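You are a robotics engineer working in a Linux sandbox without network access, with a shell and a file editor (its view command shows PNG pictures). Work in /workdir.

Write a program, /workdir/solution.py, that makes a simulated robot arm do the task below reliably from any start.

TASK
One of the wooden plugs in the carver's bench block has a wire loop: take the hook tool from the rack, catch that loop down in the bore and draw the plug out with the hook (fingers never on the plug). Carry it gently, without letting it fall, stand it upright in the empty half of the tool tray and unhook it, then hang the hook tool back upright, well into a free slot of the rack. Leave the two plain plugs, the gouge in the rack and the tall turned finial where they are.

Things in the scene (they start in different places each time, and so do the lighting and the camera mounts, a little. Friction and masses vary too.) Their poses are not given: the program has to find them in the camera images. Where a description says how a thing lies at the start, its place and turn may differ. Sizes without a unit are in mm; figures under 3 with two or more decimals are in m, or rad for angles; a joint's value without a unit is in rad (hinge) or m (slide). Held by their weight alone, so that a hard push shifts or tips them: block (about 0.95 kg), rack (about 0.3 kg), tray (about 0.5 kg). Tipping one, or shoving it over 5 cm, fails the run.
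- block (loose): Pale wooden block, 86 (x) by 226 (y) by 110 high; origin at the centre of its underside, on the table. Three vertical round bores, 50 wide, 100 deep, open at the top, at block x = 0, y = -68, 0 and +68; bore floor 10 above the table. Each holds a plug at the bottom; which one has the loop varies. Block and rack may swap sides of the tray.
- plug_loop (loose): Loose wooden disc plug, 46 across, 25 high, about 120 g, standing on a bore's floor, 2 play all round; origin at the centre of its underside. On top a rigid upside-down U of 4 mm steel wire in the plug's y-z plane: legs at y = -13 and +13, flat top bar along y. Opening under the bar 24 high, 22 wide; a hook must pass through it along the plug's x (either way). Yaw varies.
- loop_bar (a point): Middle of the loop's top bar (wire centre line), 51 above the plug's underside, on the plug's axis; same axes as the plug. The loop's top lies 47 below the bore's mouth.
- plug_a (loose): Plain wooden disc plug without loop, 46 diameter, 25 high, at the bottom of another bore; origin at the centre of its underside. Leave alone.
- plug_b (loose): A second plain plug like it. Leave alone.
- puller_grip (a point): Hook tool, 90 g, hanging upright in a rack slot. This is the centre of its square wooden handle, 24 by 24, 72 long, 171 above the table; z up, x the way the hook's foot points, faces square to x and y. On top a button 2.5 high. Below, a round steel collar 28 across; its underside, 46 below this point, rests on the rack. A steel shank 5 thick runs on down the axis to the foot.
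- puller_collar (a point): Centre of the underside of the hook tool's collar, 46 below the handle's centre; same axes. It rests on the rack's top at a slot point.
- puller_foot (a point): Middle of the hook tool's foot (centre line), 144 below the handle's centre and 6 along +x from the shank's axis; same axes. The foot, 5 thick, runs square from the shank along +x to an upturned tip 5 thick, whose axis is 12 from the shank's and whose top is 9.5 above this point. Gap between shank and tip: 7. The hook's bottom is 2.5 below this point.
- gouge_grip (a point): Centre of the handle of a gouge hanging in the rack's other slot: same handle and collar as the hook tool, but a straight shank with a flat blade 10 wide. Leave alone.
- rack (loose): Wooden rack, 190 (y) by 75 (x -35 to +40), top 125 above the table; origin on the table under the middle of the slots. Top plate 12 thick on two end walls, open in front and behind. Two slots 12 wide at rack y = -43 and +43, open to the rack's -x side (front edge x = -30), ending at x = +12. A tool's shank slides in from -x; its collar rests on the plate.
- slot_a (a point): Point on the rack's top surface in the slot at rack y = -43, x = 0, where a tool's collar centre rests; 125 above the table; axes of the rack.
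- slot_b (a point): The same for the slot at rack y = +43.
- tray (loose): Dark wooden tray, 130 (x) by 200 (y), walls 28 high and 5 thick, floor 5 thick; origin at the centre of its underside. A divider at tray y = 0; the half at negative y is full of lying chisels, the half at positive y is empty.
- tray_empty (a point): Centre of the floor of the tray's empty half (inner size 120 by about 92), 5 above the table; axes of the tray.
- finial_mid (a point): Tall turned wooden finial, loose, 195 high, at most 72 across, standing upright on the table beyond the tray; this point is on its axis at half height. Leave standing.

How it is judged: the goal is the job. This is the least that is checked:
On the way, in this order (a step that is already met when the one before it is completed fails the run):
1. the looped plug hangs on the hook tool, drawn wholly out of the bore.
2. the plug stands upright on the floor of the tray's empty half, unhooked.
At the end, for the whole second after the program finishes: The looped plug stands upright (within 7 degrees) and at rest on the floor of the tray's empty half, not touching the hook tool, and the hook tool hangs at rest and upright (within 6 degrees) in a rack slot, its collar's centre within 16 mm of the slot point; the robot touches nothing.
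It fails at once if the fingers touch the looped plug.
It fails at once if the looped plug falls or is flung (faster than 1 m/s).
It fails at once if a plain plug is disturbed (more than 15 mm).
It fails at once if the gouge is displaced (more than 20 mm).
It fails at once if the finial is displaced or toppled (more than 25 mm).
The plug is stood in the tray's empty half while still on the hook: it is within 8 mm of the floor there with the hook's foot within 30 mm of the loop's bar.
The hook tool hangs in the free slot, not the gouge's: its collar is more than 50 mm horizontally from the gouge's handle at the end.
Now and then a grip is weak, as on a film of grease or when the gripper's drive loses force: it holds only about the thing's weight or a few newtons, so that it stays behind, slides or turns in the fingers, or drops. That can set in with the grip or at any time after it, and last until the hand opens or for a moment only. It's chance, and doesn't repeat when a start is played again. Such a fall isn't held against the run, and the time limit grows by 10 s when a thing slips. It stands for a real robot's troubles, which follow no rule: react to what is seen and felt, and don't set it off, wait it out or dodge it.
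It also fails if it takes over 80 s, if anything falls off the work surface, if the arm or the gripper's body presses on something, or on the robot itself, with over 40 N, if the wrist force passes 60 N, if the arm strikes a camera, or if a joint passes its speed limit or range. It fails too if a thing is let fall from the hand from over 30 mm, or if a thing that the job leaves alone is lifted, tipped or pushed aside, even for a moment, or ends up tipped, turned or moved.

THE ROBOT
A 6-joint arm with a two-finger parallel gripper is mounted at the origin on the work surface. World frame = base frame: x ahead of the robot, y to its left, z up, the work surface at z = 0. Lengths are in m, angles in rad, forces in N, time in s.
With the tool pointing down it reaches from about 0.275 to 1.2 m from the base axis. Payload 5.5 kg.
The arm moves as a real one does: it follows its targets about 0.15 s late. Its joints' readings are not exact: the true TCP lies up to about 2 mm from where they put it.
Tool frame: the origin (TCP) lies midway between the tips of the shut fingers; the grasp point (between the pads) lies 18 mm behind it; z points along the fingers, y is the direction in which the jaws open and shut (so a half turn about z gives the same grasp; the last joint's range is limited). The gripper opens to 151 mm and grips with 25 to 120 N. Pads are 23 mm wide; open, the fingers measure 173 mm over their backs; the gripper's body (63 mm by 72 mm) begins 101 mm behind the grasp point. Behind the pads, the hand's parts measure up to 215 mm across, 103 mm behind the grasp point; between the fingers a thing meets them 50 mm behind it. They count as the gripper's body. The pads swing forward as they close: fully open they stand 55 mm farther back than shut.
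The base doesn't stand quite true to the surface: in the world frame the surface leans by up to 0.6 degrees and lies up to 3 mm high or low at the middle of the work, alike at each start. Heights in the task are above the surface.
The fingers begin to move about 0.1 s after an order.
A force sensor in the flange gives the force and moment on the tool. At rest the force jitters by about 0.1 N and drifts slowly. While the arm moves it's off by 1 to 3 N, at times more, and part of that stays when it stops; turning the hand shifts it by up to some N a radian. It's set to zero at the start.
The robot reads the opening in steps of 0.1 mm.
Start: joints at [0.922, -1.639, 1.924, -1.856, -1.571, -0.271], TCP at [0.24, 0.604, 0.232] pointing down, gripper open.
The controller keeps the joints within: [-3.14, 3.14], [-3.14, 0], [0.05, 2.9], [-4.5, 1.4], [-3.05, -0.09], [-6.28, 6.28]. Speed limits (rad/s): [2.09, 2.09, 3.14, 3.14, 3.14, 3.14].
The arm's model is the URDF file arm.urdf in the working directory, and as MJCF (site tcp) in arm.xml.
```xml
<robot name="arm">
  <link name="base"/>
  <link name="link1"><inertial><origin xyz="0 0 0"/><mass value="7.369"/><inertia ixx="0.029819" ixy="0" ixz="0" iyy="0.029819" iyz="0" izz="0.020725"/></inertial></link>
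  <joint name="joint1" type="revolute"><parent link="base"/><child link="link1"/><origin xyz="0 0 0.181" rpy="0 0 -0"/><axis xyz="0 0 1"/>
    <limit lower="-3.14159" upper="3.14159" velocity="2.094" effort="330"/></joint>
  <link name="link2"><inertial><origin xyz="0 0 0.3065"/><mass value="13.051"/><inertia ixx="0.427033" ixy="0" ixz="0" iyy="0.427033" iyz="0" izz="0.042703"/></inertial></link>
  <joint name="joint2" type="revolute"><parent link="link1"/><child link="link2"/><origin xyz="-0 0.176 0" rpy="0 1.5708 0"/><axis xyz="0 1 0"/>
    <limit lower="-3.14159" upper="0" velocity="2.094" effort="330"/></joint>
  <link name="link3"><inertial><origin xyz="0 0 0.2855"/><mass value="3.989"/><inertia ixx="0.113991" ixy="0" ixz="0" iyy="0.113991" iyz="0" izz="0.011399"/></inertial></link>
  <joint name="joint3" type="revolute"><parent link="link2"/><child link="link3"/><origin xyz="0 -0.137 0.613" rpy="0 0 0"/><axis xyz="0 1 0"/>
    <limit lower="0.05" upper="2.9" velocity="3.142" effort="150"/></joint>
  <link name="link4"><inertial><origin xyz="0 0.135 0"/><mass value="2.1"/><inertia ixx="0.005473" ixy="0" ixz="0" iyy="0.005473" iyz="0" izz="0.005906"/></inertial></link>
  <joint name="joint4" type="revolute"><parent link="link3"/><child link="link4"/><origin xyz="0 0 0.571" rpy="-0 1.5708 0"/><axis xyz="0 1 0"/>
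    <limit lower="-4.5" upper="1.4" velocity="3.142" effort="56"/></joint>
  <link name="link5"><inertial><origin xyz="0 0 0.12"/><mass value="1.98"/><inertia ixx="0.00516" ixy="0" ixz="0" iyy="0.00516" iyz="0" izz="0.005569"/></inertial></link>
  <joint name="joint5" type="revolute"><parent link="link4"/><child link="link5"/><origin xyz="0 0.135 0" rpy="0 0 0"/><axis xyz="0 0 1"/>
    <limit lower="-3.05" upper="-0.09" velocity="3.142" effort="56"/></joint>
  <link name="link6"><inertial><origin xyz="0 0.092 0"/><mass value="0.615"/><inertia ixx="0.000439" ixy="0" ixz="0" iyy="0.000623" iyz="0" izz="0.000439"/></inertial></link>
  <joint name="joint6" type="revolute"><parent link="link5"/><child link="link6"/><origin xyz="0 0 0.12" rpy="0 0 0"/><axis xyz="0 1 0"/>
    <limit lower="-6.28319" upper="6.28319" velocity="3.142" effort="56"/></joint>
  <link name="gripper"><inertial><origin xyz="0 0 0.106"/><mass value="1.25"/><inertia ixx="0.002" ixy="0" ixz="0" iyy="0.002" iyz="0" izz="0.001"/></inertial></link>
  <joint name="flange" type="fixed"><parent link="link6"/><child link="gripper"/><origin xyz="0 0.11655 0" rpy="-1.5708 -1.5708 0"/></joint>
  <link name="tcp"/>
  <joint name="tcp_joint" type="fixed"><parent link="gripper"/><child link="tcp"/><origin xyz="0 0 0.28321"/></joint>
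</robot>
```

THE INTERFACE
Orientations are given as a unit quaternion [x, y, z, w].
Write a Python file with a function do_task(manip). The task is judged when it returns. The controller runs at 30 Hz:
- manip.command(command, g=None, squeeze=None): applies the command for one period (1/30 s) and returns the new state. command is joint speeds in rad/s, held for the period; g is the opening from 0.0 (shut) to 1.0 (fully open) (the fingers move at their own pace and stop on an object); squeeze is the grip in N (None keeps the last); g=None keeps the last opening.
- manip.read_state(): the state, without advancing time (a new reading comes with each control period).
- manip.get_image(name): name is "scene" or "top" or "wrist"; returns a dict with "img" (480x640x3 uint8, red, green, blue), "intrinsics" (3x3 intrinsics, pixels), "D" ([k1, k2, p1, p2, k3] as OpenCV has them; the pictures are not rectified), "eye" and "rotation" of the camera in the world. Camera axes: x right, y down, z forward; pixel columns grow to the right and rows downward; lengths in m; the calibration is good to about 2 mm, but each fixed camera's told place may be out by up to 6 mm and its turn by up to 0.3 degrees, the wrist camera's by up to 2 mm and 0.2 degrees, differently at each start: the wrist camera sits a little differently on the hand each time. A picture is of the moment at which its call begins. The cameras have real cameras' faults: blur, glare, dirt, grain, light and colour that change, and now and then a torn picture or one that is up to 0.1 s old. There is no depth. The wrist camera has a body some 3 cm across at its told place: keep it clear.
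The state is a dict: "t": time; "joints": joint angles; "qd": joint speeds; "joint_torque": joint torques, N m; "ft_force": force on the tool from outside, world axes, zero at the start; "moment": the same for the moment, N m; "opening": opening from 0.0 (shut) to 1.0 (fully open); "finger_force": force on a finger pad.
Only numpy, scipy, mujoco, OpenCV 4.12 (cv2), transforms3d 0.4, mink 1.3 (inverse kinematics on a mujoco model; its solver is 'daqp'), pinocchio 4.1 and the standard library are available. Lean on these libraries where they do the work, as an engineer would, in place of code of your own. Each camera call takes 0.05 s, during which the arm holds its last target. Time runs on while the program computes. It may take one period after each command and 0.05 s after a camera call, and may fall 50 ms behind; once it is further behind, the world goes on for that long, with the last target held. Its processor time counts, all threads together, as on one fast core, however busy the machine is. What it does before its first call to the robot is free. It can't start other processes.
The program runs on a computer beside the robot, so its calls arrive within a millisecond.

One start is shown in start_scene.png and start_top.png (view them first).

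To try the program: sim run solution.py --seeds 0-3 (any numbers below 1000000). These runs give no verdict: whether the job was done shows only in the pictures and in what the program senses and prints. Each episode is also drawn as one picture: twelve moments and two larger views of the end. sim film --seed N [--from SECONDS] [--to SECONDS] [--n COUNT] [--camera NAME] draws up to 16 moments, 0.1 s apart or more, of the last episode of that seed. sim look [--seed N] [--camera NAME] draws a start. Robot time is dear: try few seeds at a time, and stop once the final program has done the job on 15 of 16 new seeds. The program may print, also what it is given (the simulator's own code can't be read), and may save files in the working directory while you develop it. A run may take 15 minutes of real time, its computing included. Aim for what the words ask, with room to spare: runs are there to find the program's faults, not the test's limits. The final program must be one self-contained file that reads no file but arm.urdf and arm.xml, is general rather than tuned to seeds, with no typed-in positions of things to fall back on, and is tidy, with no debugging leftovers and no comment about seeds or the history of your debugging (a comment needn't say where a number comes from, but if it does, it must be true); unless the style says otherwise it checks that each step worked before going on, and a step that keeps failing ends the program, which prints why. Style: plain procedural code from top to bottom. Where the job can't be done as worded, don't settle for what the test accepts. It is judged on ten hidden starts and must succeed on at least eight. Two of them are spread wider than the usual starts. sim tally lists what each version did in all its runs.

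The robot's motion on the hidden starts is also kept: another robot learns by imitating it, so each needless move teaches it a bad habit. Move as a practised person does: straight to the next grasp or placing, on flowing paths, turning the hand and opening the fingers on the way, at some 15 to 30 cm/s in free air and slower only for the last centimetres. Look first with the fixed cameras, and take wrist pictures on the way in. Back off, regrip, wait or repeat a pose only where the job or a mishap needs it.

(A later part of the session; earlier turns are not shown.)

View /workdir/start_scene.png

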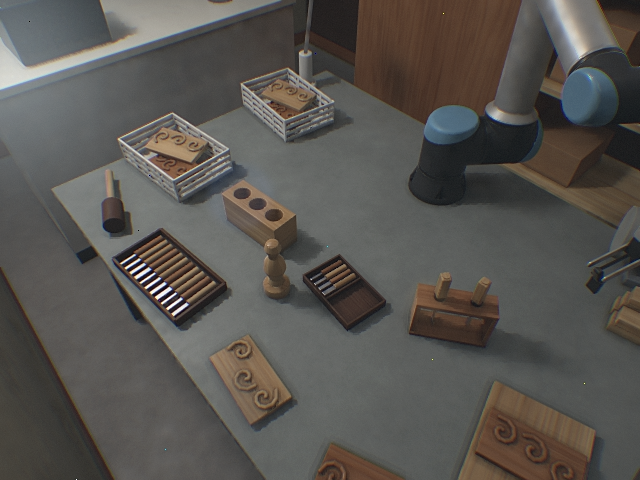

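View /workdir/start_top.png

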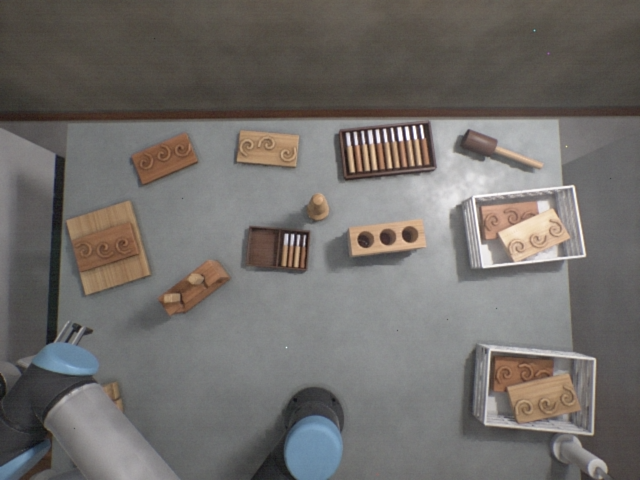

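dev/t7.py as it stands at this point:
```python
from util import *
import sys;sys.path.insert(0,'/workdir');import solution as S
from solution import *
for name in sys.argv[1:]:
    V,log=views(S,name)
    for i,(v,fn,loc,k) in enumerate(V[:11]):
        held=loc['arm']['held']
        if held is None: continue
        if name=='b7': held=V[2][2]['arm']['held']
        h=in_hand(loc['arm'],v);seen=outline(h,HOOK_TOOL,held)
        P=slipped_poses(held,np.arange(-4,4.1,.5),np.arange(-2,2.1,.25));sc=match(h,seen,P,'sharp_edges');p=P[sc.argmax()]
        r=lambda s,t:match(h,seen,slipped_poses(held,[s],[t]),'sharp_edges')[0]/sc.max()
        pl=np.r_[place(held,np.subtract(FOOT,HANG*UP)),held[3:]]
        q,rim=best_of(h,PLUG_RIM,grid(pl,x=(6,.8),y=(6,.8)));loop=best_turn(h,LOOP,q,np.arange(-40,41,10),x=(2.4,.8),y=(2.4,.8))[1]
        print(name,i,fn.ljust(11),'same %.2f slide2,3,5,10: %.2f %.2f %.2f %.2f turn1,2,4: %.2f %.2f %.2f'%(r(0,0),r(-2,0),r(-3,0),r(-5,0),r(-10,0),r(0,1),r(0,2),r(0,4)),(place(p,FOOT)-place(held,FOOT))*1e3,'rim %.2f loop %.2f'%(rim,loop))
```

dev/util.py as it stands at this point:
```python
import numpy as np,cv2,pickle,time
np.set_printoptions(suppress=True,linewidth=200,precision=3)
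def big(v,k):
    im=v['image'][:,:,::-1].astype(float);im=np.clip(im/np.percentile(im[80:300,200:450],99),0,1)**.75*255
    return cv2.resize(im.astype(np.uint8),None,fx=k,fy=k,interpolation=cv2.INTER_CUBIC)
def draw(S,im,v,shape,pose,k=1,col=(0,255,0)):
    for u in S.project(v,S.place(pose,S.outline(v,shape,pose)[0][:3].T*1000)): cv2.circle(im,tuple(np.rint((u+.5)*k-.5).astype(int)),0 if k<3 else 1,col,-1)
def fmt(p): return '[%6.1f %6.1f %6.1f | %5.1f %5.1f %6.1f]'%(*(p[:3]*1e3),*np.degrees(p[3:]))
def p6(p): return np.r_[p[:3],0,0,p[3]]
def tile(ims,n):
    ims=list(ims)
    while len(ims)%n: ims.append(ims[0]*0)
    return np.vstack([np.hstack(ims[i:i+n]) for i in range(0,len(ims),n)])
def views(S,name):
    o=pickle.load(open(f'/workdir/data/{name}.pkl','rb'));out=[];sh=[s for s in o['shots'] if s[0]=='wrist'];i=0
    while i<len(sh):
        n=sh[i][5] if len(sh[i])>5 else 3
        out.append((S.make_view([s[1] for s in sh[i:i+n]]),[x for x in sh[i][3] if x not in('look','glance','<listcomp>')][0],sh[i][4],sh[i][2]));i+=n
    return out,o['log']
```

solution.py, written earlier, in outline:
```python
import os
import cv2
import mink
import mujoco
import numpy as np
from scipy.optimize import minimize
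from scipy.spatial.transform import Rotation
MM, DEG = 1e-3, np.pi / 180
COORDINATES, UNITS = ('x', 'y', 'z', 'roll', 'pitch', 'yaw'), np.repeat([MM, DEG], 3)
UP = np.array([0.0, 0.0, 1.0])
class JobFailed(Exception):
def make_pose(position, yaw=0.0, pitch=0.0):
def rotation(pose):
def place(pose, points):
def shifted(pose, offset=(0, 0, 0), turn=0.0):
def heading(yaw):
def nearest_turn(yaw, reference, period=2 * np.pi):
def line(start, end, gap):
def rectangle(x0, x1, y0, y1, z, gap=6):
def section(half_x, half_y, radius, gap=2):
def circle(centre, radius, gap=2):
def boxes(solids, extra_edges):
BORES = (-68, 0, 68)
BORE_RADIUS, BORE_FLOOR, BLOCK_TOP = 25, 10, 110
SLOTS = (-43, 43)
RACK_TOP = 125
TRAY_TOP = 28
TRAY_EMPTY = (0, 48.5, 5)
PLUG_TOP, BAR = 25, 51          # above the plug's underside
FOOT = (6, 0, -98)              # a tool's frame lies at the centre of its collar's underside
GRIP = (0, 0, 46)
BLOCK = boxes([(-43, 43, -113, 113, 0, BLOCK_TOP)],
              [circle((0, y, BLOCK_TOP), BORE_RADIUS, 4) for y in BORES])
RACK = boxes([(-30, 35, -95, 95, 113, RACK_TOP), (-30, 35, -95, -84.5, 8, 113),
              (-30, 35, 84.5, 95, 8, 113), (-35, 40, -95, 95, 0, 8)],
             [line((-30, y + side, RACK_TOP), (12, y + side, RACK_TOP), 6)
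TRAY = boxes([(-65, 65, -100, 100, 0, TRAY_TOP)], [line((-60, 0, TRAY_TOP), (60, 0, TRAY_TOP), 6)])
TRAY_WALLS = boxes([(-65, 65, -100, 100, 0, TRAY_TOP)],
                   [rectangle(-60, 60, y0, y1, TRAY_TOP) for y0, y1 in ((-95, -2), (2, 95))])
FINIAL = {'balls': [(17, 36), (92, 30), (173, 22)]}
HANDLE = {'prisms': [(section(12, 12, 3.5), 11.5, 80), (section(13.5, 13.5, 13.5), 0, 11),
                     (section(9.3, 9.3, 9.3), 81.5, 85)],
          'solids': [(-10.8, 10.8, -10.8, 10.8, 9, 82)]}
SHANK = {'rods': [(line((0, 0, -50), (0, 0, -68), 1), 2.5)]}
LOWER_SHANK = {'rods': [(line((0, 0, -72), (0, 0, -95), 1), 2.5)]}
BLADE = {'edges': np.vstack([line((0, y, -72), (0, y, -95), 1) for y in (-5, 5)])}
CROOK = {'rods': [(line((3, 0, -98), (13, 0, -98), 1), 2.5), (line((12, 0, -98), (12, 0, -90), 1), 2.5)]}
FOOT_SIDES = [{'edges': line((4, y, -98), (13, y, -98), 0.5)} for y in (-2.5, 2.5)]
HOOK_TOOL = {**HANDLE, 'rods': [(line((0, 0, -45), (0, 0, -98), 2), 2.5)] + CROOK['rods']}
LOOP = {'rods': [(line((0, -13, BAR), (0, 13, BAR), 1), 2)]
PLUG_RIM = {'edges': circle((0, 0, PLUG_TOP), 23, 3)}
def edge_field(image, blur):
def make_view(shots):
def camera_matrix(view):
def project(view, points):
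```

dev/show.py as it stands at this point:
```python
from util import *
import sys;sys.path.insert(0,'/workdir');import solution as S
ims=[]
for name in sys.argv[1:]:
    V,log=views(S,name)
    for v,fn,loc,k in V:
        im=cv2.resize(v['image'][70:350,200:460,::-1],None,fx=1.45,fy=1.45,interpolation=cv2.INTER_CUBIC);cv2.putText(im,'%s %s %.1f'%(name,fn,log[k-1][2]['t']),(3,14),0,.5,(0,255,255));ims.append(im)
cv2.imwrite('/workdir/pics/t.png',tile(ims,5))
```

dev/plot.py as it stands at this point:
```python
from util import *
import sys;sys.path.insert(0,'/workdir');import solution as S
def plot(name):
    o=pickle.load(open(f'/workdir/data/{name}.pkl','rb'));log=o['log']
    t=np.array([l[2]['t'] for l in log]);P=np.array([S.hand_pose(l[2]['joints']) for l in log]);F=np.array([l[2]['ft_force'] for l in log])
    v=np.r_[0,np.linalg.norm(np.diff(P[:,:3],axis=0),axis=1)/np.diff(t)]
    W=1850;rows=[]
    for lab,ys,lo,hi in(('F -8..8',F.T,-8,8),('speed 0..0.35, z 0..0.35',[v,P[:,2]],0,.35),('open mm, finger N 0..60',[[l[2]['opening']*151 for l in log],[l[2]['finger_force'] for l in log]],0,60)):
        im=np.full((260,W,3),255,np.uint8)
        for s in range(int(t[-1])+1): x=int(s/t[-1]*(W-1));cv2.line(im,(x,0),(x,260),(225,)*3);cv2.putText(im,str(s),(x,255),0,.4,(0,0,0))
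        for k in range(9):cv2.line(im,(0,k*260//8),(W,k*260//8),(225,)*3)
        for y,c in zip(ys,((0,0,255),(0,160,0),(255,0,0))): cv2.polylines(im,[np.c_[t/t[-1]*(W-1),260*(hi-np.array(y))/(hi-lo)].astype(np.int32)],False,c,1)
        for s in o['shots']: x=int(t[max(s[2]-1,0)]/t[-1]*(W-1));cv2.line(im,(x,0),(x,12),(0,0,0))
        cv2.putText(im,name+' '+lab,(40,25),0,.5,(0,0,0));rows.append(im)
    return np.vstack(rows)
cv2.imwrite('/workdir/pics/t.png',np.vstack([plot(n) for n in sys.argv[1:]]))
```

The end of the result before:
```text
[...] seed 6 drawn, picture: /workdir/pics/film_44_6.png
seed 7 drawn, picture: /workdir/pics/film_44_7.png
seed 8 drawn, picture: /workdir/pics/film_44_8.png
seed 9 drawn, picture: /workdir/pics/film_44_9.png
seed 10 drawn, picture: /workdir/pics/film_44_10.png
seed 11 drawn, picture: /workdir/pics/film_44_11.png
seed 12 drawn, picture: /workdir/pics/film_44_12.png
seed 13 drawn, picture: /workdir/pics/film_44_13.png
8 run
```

```bash
cd /workdir; python3 dev/t7.py b11 b13; cat > dev/hand.py <<'E'
from util import *
import sys;sys.path.insert(0,'/workdir');import solution as S
ims=[]
for name in sys.argv[1:]:
    V,log=views(S,name)
    for v,fn,loc,k in V[1:-1]:
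        im=big(v,3);a=loc['arm']
        if a['held'] is not None: draw(S,im,S.in_hand(a,v),S.HOOK_TOOL,a['held'],3)
        im=im[160*3:350*3,290*3:385*3].copy();cv2.putText(im,'%s %s %.1f'%(name,fn,log[k-1][2]['t']),(3,14),0,.5,(0,255,255));ims.append(im)
cv2.imwrite('/workdir/pics/t.png',tile(ims,7))
E
python3 dev/plot.py b11 b13; cp pics/t.png pics/t2.png; python3 dev/hand.py b11 b13
```

View /workdir/pics/t.png

View /workdir/pics/t2.png

```text
b11 2 take_hook   same 1.00 slide2,3,5,10: 0.79 0.71 0.60 0.45 turn1,2,4: 0.93 0.85 0.62 [-0.628  0.     0.005] rim 0.16 loop 0.22
b11 3 find_plug   same 0.68 slide2,3,5,10: 0.59 0.58 0.54 0.41 turn1,2,4: 0.64 0.64 0.62 [-0.646  0.    -3.995] rim 0.16 loop 0.44
b11 4 tool_slipped same 0.68 slide2,3,5,10: 0.59 0.59 0.54 0.41 turn1,2,4: 0.63 0.64 0.62 [ 0.  0. -4.] rim 0.15 loop 0.33
b11 5 draw_plug   same 1.00 slide2,3,5,10: 0.93 0.85 0.67 0.43 turn1,2,4: 0.86 0.69 0.45 [0.652 0.    0.495] rim 0.39 loop 0.25
b11 6 draw_plug   same 0.99 slide2,3,5,10: 0.95 0.89 0.75 0.43 turn1,2,4: 0.88 0.80 0.50 [0.004 0.    1.   ] rim 0.44 loop 0.63
b11 7 draw_plug   same 0.99 slide2,3,5,10: 0.92 0.84 0.65 0.35 turn1,2,4: 0.85 0.68 0.46 [-0.648  0.     0.508] rim 0.62 loop 0.80
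b11 8 stand_plug  same 0.99 slide2,3,5,10: 0.84 0.73 0.57 0.35 turn1,2,4: 0.90 0.80 0.57 [ 0.652  0.    -0.505] rim 0.76 loop 0.69
b11 9 stand_plug  same 0.99 slide2,3,5,10: 0.84 0.74 0.59 0.38 turn1,2,4: 0.91 0.81 0.60 [ 0.652  0.    -0.505] rim 0.28 loop 0.42
b11 10 hang_hook   same 0.98 slide2,3,5,10: 0.83 0.74 0.64 0.48 turn1,2,4: 0.83 0.77 0.54 [ 1.307  0.    -0.508] rim 0.12 loop 0.03
b13 2 take_hook   same 0.98 slide2,3,5,10: 0.83 0.76 0.68 0.51 turn1,2,4: 0.81 0.65 0.57 [-1.879 -0.     0.473] rim 0.21 loop 0.21
b13 3 find_plug   same 0.99 slide2,3,5,10: 0.78 0.70 0.61 0.47 turn1,2,4: 0.77 0.59 0.51 [ 0.   0.  -0.5] rim 0.24 loop 0.25
b13 4 draw_plug   same 0.99 slide2,3,5,10: 0.84 0.76 0.66 0.45 turn1,2,4: 0.83 0.68 0.54 [-0.628  0.    -0.012] rim 0.26 loop 0.49
b13 5 draw_plug   same 0.76 slide2,3,5,10: 0.64 0.60 0.56 0.40 turn1,2,4: 0.60 0.54 0.42 [-0.639  0.    -2.512] rim 0.49 loop 0.34
b13 6 tool_slipped same 0.76 slide2,3,5,10: 0.63 0.60 0.56 0.42 turn1,2,4: 0.62 0.53 0.42 [-1.274 -0.    -2.02 ] rim 0.60 loop 0.36
b13 7 regrip_in_bore same 1.00 slide2,3,5,10: 0.86 0.77 0.62 0.39 turn1,2,4: 0.87 0.67 0.47 [-0.637 -0.    -0.006] rim 0.67 loop 0.37
b13 8 regrip_in_bore same 0.89 slide2,3,5,10: 0.74 0.64 0.49 0.33 turn1,2,4: 0.82 0.71 0.49 [ 5.16   0.    -2.351] rim 0.14 loop 0.28
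b13 10 draw_plug   same 0.92 slide2,3,5,10: 0.72 0.62 0.57 0.58 turn1,2,4: 0.75 0.58 0.48 [-2.558 -0.     0.895] rim 0.46 loop 0.51
```

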